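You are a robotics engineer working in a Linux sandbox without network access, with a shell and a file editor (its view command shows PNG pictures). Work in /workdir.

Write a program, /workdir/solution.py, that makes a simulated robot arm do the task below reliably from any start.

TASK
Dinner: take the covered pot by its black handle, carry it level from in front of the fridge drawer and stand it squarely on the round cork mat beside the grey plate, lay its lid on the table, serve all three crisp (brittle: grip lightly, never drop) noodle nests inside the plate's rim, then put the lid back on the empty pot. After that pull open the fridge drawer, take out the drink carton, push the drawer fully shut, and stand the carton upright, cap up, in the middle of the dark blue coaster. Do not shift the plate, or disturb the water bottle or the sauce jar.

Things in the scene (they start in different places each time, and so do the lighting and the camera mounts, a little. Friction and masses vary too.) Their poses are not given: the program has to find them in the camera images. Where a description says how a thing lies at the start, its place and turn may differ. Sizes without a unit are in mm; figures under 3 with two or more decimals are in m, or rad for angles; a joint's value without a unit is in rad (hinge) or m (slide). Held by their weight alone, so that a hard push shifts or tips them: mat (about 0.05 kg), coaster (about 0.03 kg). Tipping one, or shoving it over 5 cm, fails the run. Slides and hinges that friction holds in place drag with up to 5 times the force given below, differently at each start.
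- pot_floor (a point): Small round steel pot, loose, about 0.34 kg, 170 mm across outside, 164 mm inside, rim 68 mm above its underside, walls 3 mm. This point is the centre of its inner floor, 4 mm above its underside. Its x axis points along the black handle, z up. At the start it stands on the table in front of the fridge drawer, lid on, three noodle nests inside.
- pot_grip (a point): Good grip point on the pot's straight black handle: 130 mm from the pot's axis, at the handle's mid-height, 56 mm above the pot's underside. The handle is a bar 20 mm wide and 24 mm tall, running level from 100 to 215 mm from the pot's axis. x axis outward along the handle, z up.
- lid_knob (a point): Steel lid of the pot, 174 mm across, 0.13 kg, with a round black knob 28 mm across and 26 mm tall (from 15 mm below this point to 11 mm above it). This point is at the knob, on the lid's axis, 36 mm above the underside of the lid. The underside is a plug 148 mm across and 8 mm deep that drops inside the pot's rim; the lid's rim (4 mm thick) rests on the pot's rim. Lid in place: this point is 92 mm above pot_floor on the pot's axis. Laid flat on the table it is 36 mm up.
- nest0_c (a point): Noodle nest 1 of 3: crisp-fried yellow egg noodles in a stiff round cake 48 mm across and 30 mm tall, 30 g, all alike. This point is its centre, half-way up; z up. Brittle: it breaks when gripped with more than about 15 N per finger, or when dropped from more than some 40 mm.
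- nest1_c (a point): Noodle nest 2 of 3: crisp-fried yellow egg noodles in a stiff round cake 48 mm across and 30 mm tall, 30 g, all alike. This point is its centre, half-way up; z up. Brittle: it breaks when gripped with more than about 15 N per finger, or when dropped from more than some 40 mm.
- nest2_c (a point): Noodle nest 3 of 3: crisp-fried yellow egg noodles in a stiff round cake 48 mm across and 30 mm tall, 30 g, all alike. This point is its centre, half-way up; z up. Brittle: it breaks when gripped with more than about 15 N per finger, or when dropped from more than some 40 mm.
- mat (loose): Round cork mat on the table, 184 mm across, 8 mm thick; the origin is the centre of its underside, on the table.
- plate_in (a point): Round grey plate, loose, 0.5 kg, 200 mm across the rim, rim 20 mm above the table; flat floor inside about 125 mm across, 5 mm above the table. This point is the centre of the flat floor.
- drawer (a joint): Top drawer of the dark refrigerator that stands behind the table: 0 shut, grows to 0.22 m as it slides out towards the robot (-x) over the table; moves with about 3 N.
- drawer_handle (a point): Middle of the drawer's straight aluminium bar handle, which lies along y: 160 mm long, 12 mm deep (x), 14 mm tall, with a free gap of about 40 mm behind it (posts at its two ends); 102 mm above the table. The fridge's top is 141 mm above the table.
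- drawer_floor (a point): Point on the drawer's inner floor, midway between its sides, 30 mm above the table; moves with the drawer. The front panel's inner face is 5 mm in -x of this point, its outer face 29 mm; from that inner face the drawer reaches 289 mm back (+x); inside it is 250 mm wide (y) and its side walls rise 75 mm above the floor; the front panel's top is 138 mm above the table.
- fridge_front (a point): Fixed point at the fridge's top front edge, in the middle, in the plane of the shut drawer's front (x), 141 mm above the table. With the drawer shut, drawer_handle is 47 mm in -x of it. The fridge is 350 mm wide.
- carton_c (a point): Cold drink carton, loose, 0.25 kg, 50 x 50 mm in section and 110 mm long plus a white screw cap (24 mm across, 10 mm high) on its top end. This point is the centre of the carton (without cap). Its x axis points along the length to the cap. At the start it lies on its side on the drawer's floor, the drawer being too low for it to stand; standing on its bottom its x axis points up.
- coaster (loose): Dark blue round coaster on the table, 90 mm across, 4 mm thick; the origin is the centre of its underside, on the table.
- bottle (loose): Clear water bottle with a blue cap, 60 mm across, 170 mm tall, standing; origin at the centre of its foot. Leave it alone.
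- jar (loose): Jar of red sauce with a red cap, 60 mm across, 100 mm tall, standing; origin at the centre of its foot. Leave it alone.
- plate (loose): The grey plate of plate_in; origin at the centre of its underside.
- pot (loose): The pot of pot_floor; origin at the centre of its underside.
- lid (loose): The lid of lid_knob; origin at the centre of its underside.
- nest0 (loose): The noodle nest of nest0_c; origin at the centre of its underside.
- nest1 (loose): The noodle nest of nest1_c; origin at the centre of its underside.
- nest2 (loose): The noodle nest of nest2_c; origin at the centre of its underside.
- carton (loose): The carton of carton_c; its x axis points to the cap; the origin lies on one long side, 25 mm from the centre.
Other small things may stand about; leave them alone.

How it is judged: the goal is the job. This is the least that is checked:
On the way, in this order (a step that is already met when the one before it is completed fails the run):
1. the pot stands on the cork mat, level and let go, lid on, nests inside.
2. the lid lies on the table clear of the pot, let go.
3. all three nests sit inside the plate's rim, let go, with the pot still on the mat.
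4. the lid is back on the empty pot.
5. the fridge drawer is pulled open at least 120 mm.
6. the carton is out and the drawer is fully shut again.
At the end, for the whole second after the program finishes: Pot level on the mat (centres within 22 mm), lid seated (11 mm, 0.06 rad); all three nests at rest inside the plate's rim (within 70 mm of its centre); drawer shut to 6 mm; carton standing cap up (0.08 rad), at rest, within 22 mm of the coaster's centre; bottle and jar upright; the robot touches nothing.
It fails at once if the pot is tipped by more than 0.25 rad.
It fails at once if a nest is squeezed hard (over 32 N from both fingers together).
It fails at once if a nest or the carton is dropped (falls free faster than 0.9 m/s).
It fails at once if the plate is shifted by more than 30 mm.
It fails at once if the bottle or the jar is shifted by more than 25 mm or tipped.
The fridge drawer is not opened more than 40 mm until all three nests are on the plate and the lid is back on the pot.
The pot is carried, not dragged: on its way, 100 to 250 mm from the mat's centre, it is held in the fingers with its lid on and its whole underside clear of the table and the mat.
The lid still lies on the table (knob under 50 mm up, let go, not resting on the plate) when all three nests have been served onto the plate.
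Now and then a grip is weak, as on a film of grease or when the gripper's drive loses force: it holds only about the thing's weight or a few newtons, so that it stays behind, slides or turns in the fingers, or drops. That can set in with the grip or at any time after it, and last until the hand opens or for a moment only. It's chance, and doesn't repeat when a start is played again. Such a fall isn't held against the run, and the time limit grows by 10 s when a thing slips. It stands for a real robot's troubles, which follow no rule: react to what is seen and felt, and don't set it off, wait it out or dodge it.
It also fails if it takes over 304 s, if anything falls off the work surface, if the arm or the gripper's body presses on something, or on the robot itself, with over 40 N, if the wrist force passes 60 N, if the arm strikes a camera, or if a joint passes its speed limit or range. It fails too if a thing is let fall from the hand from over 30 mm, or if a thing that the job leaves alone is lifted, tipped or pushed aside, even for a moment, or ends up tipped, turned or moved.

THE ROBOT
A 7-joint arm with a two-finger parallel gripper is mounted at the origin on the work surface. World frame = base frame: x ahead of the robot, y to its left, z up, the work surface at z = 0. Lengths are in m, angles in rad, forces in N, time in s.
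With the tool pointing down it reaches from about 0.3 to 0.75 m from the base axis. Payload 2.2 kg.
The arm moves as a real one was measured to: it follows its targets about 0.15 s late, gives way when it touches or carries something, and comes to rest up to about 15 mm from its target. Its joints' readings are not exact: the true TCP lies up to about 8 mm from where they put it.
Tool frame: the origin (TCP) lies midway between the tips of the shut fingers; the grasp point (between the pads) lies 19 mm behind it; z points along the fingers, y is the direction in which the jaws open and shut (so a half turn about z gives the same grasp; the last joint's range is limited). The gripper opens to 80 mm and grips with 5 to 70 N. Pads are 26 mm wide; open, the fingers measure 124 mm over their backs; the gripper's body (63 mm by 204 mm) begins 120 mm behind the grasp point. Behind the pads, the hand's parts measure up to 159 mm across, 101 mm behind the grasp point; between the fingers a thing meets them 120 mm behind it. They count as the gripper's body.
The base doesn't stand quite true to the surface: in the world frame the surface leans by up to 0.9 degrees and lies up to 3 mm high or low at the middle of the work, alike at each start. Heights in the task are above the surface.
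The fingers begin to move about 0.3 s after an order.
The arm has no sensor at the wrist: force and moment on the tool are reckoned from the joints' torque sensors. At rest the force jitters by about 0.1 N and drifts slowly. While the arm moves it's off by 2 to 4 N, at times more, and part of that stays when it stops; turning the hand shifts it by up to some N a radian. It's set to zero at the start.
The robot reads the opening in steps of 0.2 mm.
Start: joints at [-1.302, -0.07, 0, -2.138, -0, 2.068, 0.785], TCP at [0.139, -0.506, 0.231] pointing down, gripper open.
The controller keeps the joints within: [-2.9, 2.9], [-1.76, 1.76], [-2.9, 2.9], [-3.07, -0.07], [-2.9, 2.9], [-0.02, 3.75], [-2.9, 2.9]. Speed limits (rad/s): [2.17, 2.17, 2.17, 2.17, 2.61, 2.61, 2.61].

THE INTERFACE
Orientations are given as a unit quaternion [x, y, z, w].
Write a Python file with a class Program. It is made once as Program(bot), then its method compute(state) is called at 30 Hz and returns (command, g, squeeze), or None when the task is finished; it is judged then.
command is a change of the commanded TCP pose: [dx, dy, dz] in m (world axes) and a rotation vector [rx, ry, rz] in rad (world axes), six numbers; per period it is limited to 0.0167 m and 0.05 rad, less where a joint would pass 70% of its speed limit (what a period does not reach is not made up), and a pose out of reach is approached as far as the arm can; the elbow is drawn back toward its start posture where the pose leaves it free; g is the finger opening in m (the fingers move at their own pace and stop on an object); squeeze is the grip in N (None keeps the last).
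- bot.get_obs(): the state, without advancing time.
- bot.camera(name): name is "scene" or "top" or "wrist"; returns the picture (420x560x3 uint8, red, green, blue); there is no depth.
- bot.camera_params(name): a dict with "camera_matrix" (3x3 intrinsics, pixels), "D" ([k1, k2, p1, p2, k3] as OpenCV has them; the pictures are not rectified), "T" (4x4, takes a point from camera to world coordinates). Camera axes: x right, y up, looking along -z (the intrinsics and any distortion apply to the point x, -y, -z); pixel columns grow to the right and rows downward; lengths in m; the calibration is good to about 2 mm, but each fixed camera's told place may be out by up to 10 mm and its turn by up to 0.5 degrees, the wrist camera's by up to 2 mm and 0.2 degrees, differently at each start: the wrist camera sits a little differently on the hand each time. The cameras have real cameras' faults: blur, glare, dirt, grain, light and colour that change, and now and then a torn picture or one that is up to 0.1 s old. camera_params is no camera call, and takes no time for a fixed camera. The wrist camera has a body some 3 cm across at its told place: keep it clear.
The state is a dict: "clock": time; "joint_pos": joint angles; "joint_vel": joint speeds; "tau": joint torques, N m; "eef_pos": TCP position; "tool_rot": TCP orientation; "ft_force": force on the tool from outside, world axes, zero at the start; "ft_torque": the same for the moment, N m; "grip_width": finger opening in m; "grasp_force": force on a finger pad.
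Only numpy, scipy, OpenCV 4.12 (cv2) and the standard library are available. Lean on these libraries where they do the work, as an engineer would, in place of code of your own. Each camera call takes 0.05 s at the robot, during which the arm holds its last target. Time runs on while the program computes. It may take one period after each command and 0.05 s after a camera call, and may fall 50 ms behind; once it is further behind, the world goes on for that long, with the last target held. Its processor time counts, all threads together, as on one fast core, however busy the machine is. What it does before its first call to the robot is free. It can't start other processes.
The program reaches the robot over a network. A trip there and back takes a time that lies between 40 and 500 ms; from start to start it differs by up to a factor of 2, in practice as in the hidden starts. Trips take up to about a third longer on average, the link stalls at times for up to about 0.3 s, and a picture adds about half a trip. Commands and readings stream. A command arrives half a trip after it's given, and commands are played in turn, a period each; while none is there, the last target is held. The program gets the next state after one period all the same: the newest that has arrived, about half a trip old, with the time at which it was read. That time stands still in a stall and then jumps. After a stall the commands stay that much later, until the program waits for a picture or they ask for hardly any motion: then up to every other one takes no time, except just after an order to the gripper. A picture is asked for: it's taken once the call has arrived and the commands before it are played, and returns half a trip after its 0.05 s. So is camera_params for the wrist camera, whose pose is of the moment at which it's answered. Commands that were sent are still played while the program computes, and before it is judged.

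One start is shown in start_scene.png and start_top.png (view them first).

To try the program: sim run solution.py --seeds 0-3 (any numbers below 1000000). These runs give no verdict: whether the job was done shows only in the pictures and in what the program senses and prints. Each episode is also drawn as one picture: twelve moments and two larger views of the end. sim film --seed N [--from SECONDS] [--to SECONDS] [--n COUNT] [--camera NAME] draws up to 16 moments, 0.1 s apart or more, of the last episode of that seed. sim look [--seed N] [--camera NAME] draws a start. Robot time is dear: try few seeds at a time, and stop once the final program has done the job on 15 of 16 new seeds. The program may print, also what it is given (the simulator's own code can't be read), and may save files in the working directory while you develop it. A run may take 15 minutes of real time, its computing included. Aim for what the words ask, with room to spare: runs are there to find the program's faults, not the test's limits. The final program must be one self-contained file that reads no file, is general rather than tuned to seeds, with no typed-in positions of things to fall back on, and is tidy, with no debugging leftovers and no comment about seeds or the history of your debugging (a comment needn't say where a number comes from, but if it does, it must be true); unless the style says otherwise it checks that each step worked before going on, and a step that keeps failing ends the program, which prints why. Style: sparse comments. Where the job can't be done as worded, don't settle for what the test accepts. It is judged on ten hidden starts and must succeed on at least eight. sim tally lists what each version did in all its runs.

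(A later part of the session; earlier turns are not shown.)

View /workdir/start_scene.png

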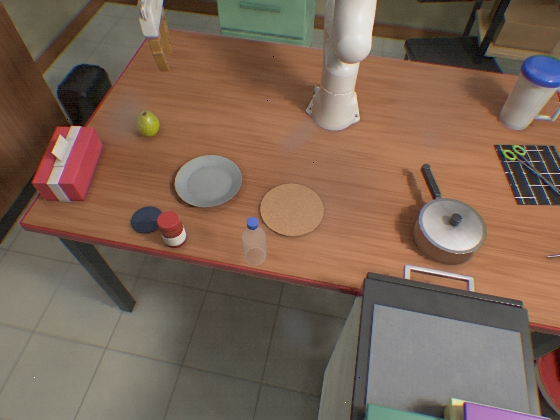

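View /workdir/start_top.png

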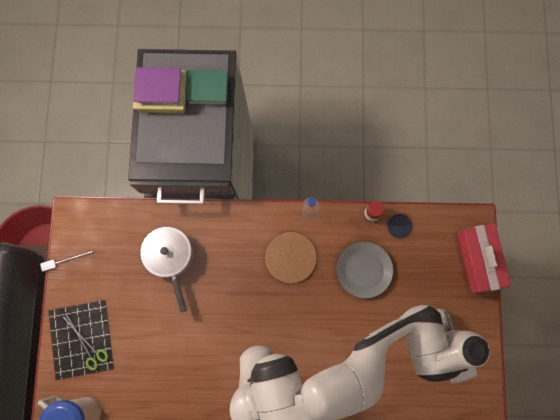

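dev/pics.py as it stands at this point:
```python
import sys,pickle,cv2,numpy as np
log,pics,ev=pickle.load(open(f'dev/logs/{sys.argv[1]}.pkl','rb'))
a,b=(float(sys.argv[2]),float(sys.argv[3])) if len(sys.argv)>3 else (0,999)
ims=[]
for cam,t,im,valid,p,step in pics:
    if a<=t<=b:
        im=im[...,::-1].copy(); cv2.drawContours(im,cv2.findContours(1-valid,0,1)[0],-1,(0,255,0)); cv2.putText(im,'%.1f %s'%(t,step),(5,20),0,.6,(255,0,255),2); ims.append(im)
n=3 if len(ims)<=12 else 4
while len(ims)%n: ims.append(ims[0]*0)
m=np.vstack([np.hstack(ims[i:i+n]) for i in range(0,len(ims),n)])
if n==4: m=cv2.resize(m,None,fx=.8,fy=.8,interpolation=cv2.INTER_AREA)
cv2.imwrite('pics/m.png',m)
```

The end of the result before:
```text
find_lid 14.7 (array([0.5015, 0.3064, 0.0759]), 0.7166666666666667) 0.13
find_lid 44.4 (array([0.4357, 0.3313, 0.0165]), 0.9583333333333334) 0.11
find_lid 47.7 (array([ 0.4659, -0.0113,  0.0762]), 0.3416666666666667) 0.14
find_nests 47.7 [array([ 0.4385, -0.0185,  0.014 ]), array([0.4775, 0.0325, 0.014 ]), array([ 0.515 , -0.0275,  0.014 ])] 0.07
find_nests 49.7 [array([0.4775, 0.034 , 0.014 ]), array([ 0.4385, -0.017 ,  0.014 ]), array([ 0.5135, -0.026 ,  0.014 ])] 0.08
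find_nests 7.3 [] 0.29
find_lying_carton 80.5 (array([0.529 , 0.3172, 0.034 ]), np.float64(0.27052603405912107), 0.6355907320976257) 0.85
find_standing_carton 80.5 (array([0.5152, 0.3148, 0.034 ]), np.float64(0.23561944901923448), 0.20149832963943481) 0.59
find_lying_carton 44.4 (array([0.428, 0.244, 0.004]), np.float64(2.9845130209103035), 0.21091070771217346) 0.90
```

```bash
cd /workdir; time sim run dev/dbg.py --seeds 0,2,4
```

```text
seed 0: ran (100.02 s, 1.43 s of it while the program computed)
  peaks (forces smoothed over 0.04 s; joint_speed as a share of its limit): {'wrist_N': 10.58, 'joint_speed': 0.54}
  printed:
    0.0 >> find_things
    0.0 tag 34143
    9.6 >> move_pot
    18.6   pick pot's handle [ 0.336  0.375  0.041 -0.593  0.   ] err [-0.8 -0.6  0.4] w 17.6 f 69.9
    27.8   down dz -0.3 dxy [1.5 0.6]
    32.2 >> remove_lid
    38.1   pick lid's knob [ 0.508 -0.039  0.094 -0.5    0.   ] err [ 0.1 -0.4 -1.7] w 25.0 f 40.0
    45.0   down dz 1.0 dxy [1.6 0.5]
    48.7 >> serve_nest
    61.5 serve_nest: a nest is missing
    73.5 serve_nest: a nest is missing
    85.5 serve_nest: a nest is missing
    97.5 serve_nest: a nest is missing
    97.5 Stopped: serve_nest: a nest is missing (4 tries)
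    98.6 end; trip 0.041651646341399694 levels {'coaster': array([ 0.5074, -0.4324, -0.0024]), 'plate': array([ 0.3341, -0.3057,  0.    ]), 'mat': array([ 0.5073, -0.0384,  0.0018]), 'pot': array([0.4375, 0.3065, 0.0053])}
seed 2: ran (17.14 s, 0.3 s of it while the program computed)
  peaks (forces smoothed over 0.04 s; joint_speed as a share of its limit): {'wrist_N': 1.77, 'joint_speed': 0.62}
  printed:
    0.0 >> find_things
    0.0 tag 58906
    9.7 >> move_pot
    13.6 move_pot: the pot is not where it should be
    14.0 move_pot: the pot is not where it should be
    14.4 move_pot: the pot is not where it should be
    14.7 move_pot: the pot is not where it should be
    14.7 Stopped: move_pot: the pot is not where it should be (4 tries)
    15.8 end; trip 0.04234849859 levels {'coaster': array([ 0.544 , -0.3919,  0.0076]), 'plate': array([ 0.3703, -0.2687, -0.001 ]), 'mat': array([ 0.4847, -0.0169,  0.001 ])}
seed 4: ran (16.62 s, 0.32 s of it while the program computed)
  peaks (forces smoothed over 0.04 s; joint_speed as a share of its limit): {'wrist_N': 1.8, 'joint_speed': 0.55}
  printed:
    0.0 >> find_things
    0.0 tag 28329
    9.7 >> move_pot
    12.9 move_pot: the pot is not where it should be
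    13.3 move_pot: the pot is not where it should be
    13.7 move_pot: the pot is not where it should be
    14.2 move_pot: the pot is not where it should be
    14.2 Stopped: move_pot: the pot is not where it should be (4 tries)
    15.3 end; trip 0.05071496978000027 levels {'coaster': array([ 0.4743, -0.5024,  0.0003]), 'plate': array([ 0.3343, -0.3429, -0.0026]), 'mat': array([ 0.4731, -0.0005, -0.0003])}
seed 0 drawn, picture: /workdir/pics/film_7_0.png
seed 2 drawn, picture: /workdir/pics/film_7_2.png
seed 4 drawn, picture: /workdir/pics/film_7_4.png
3 run

real	5m23.573s
user	0m0.069s
sys	0m0.018s
```

```bash
cd /workdir; cat > dev/ev.py <<'E'
import sys,pickle,numpy as np
np.set_printoptions(precision=4,suppress=True,linewidth=220,legacy='1.25')
log,pics,ev=pickle.load(open(f'dev/logs/{sys.argv[1]}.pkl','rb'))
a,b=(float(sys.argv[2]),float(sys.argv[3])) if len(sys.argv)>3 else (0,999)
for t,e in ev:
    if a<=t<=b: print('%.1f'%t,*[str(x).replace('array','') for x in e])
E
python3 dev/ev.py 58906 0 13.7;python3 dev/ev.py 28329 0 13;python3 dev/ev.py 34143 0 55; python3 dev/pics.py 58906 4 13.7; cp pics/m.png pics/a.png; python3 dev/pics.py 28329 4 13; cp pics/m.png pics/b.png; python3 dev/pics.py 34143 10 58; python3 -c "
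import cv2,numpy as np
cv2.imwrite('pics/a.png',np.vstack([cv2.imread('pics/a.png'),cv2.imread('pics/b.png')]))"
```

View /workdir/pics/m.png

View /workdir/pics/a.png

```text
Traceback (most recent call last):
  File "/workdir/dev/ev.py", line 3, in <module>
    log,pics,ev=pickle.load(open(f'dev/logs/{sys.argv[1]}.pkl','rb'))
                ~~~~~~~~~~~^^^^^^^^^^^^^^^^^^^^^^^^^^^^^^^^^^^^^^^^^^
ModuleNotFoundError: No module named 'program'
Traceback (most recent call last):
  File "/workdir/dev/ev.py", line 3, in <module>
    log,pics,ev=pickle.load(open(f'dev/logs/{sys.argv[1]}.pkl','rb'))
                ~~~~~~~~~~~^^^^^^^^^^^^^^^^^^^^^^^^^^^^^^^^^^^^^^^^^^
ModuleNotFoundError: No module named 'program'
Traceback (most recent call last):
  File "/workdir/dev/ev.py", line 3, in <module>
    log,pics,ev=pickle.load(open(f'dev/logs/{sys.argv[1]}.pkl','rb'))
                ~~~~~~~~~~~^^^^^^^^^^^^^^^^^^^^^^^^^^^^^^^^^^^^^^^^^^
ModuleNotFoundError: No module named 'program'
Traceback (most recent call last):
  File "/workdir/dev/pics.py", line 2, in <module>
    log,pics,ev=pickle.load(open(f'dev/logs/{sys.argv[1]}.pkl','rb'))
                ~~~~~~~~~~~^^^^^^^^^^^^^^^^^^^^^^^^^^^^^^^^^^^^^^^^^^
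ModuleNotFoundError: No module named 'program'
Traceback (most recent call last):
  File "/workdir/dev/pics.py", line 2, in <module>
    log,pics,ev=pickle.load(open(f'dev/logs/{sys.argv[1]}.pkl','rb'))
                ~~~~~~~~~~~^^^^^^^^^^^^^^^^^^^^^^^^^^^^^^^^^^^^^^^^^^
ModuleNotFoundError: No module named 'program'
Traceback (most recent call last):
  File "/workdir/dev/pics.py", line 2, in <module>
    log,pics,ev=pickle.load(open(f'dev/logs/{sys.argv[1]}.pkl','rb'))
                ~~~~~~~~~~~^^^^^^^^^^^^^^^^^^^^^^^^^^^^^^^^^^^^^^^^^^
ModuleNotFoundError: No module named 'program'
```

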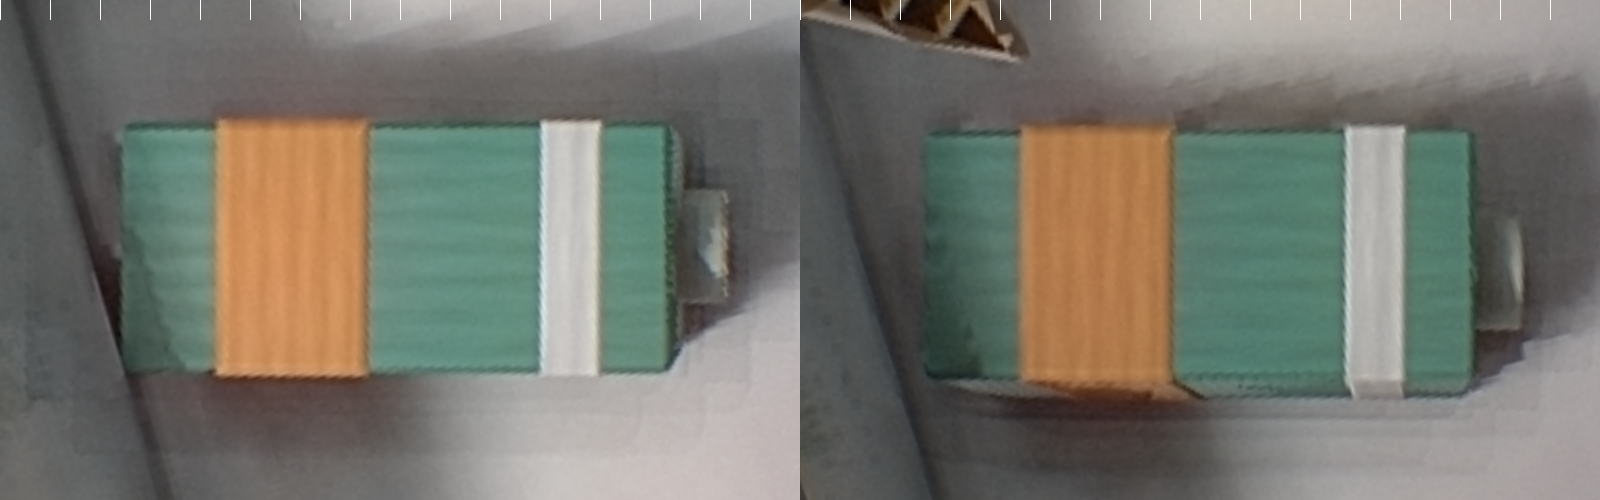

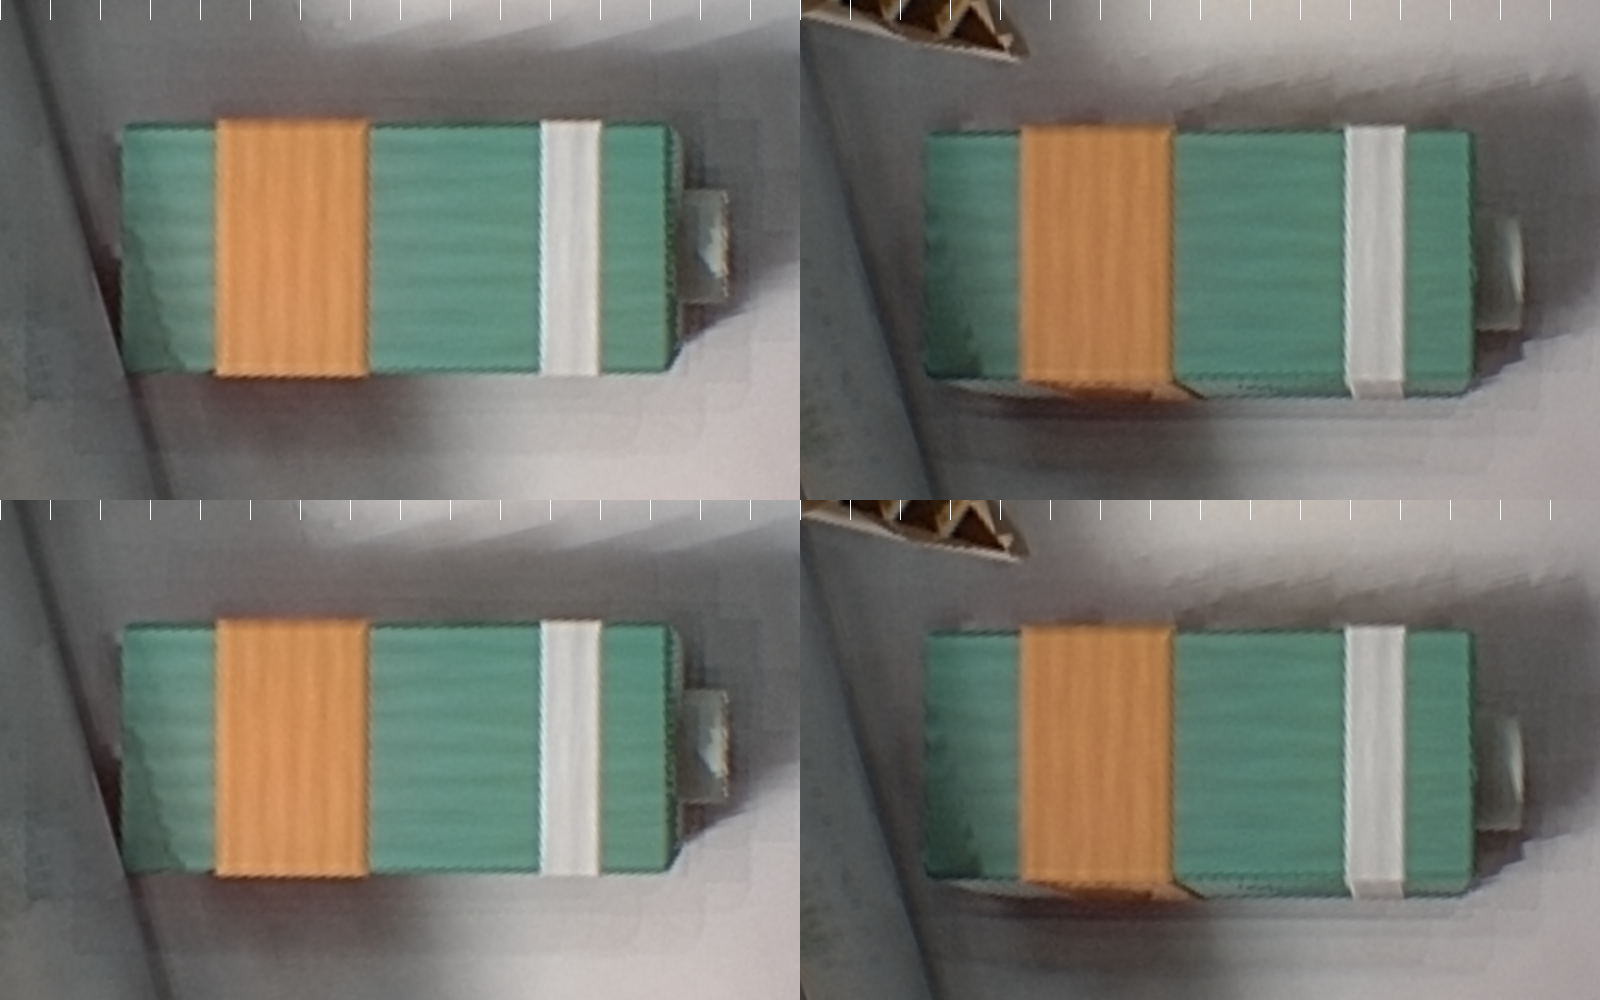

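```bash
cd /workdir; echo "class Retry(Exception): pass
class Failed(Exception): pass" > dev/program.py;  python3 dev/ev.py 58906 0 13.7;python3 dev/ev.py 28329 0 13;python3 dev/ev.py 34143 0 55; python3 dev/pics.py 58906 4 13.7; cp pics/m.png pics/a.png; python3 dev/pics.py 28329 4 13; cp pics/m.png pics/b.png; python3 dev/pics.py 34143 10 58; python3 -c "
import cv2,numpy as np
cv2.imwrite('pics/a.png',np.vstack([cv2.imread('pics/a.png'),cv2.imread('pics/b.png')]))"
```

View /workdir/pics/m.png

View /workdir/pics/a.png

```text
0.0 >> find_things
0.0 find_bar 0 (([0.619, 0.266, 0.102]), (0.13, 0.2), 0.003) (([0.5957, 0.2841, 0.102 ]), 0.3257693648338318)
0.0 find_pot_handle 0 (([0.459, 0.266, 0.   ]),) (4.939281783143953, 0.34431079030036926)
0.0 tag 58906
4.2 find_circle 1 (([ 0.549, -0.382,  0.004]), 0.045, 0.05) (([ 0.544 , -0.3919,  0.0116]), 0.75)
6.8 find_circle 2 (([ 0.378 , -0.262 ,  0.0276]), 0.1, 0.05) (([ 0.3703, -0.2687,  0.019 ]), 0.8)
9.7 find_circle 3 (([ 0.489 , -0.01  ,  0.0086]), 0.092, 0.05) (([ 0.4847, -0.0169,  0.009 ]), 0.9416666666666667)
9.7 >> move_pot
13.6 find_lid 4 (([0.4547, 0.2591, 0.072 ]), 0.07) (([0.451 , 0.2661, 0.0755]), 0.8833333333333333)
13.6 find_pot_handle 4 (([0.451 , 0.2661, 0.0035]),) (0.20943951023931953, 0.07248371094465256)
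13.6 move_pot: the pot is not where it should be
0.0 >> find_things
0.0 find_bar 0 (([0.547, 0.284, 0.102]), (0.13, 0.2), 0.003) (([0.6081, 0.2945, 0.102 ]), 0.3284388780593872)
0.0 find_pot_handle 0 (([0.387, 0.284, 0.   ]),) (0.6894050545377601, 0.4633798897266388)
0.0 tag 28329
3.7 find_circle 1 (([ 0.453, -0.49 ,  0.004]), 0.045, 0.05) (([ 0.4743, -0.5024,  0.0043]), 0.8)
6.4 find_circle 2 (([ 0.321 , -0.334 ,  0.0203]), 0.1, 0.05) (([ 0.3343, -0.3429,  0.0174]), 0.6666666666666666)
9.7 find_circle 3 (([0.456 , 0.002 , 0.0052]), 0.092, 0.05) (([ 0.4731, -0.0005,  0.0077]), 0.725)
9.7 >> move_pot
12.9 find_lid 4 (([0.4041, 0.2815, 0.0729]), 0.07) (([0.4026, 0.288 , 0.074 ]), 0.7916666666666666)
12.9 find_pot_handle 4 (([0.4026, 0.288 , 0.002 ]),) (4.4418629463255686, 0.006369748152792454)
12.9 move_pot: the pot is not where it should be
0.0 >> find_things
0.0 find_bar 0 (([0.601, 0.302, 0.102]), (0.13, 0.2), 0.003) (([0.6033, 0.3016, 0.102 ]), 0.32989761233329773)
0.0 find_pot_handle 0 (([0.441, 0.302, 0.   ]),) (2.548180707911721, 0.2433200180530548)
0.0 tag 34143
4.0 find_circle 1 (([ 0.504, -0.424,  0.004]), 0.045, 0.05) (([ 0.5074, -0.4324,  0.0016]), 0.9083333333333333)
6.6 find_circle 2 (([ 0.336 , -0.298 ,  0.0176]), 0.1, 0.05) (([ 0.3345, -0.3047,  0.02  ]), 0.7666666666666667)
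9.6 find_circle 3 (([ 0.504 , -0.034 ,  0.0074]), 0.092, 0.05) (([ 0.5073, -0.0384,  0.0098]), 0.9666666666666667)
9.6 >> move_pot
13.3 find_lid 4 (([0.4443, 0.2976, 0.078 ]), 0.07) (([0.4375, 0.3065, 0.0773]), 0.8583333333333333)
13.3 find_pot_handle 4 (([0.4375, 0.3065, 0.0053]),) (2.548180707911721, 0.3930332362651825)
18.6   pick pot's handle [ 0.336  0.375  0.041 -0.593  0.   ] err [-0.8 -0.6  0.4] w 17.6 f 69.9
27.8   down dz -0.3 dxy [1.5 0.6]
32.2 find_lid 8 (([ 0.5073, -0.0384,  0.0757]), 0.07) (([ 0.5077, -0.0391,  0.0828]), 0.75)
32.2 find_pot_handle 8 (([ 0.5077, -0.0391,  0.0108]),) (2.548180707911721, 0.3428031802177429)
32.2 >> remove_lid
34.0 find_lid 9 (([ 0.5077, -0.0391,  0.0828]), 0.05) (([ 0.5077, -0.0389,  0.0827]), 0.6916666666666667)
38.1   pick lid's knob [ 0.508 -0.039  0.094 -0.5    0.   ] err [ 0.1 -0.4 -1.7] w 25.0 f 40.0
45.0   down dz 1.0 dxy [1.6 0.5]
48.7 find_lid 10 (([0.4433, 0.3016, 0.0169]), 0.05) (([0.4457, 0.303 , 0.0175]), 0.875)
48.7 >> serve_nest
52.1 find_circle 11 (([ 0.5077, -0.0391,  0.0777]), 0.0845, 0.025) (([ 0.5086, -0.0376,  0.0805]), 0.7166666666666667)
52.1 find_nests 11 (([ 0.5084, -0.0375,  0.0137]), 0.068) []
```

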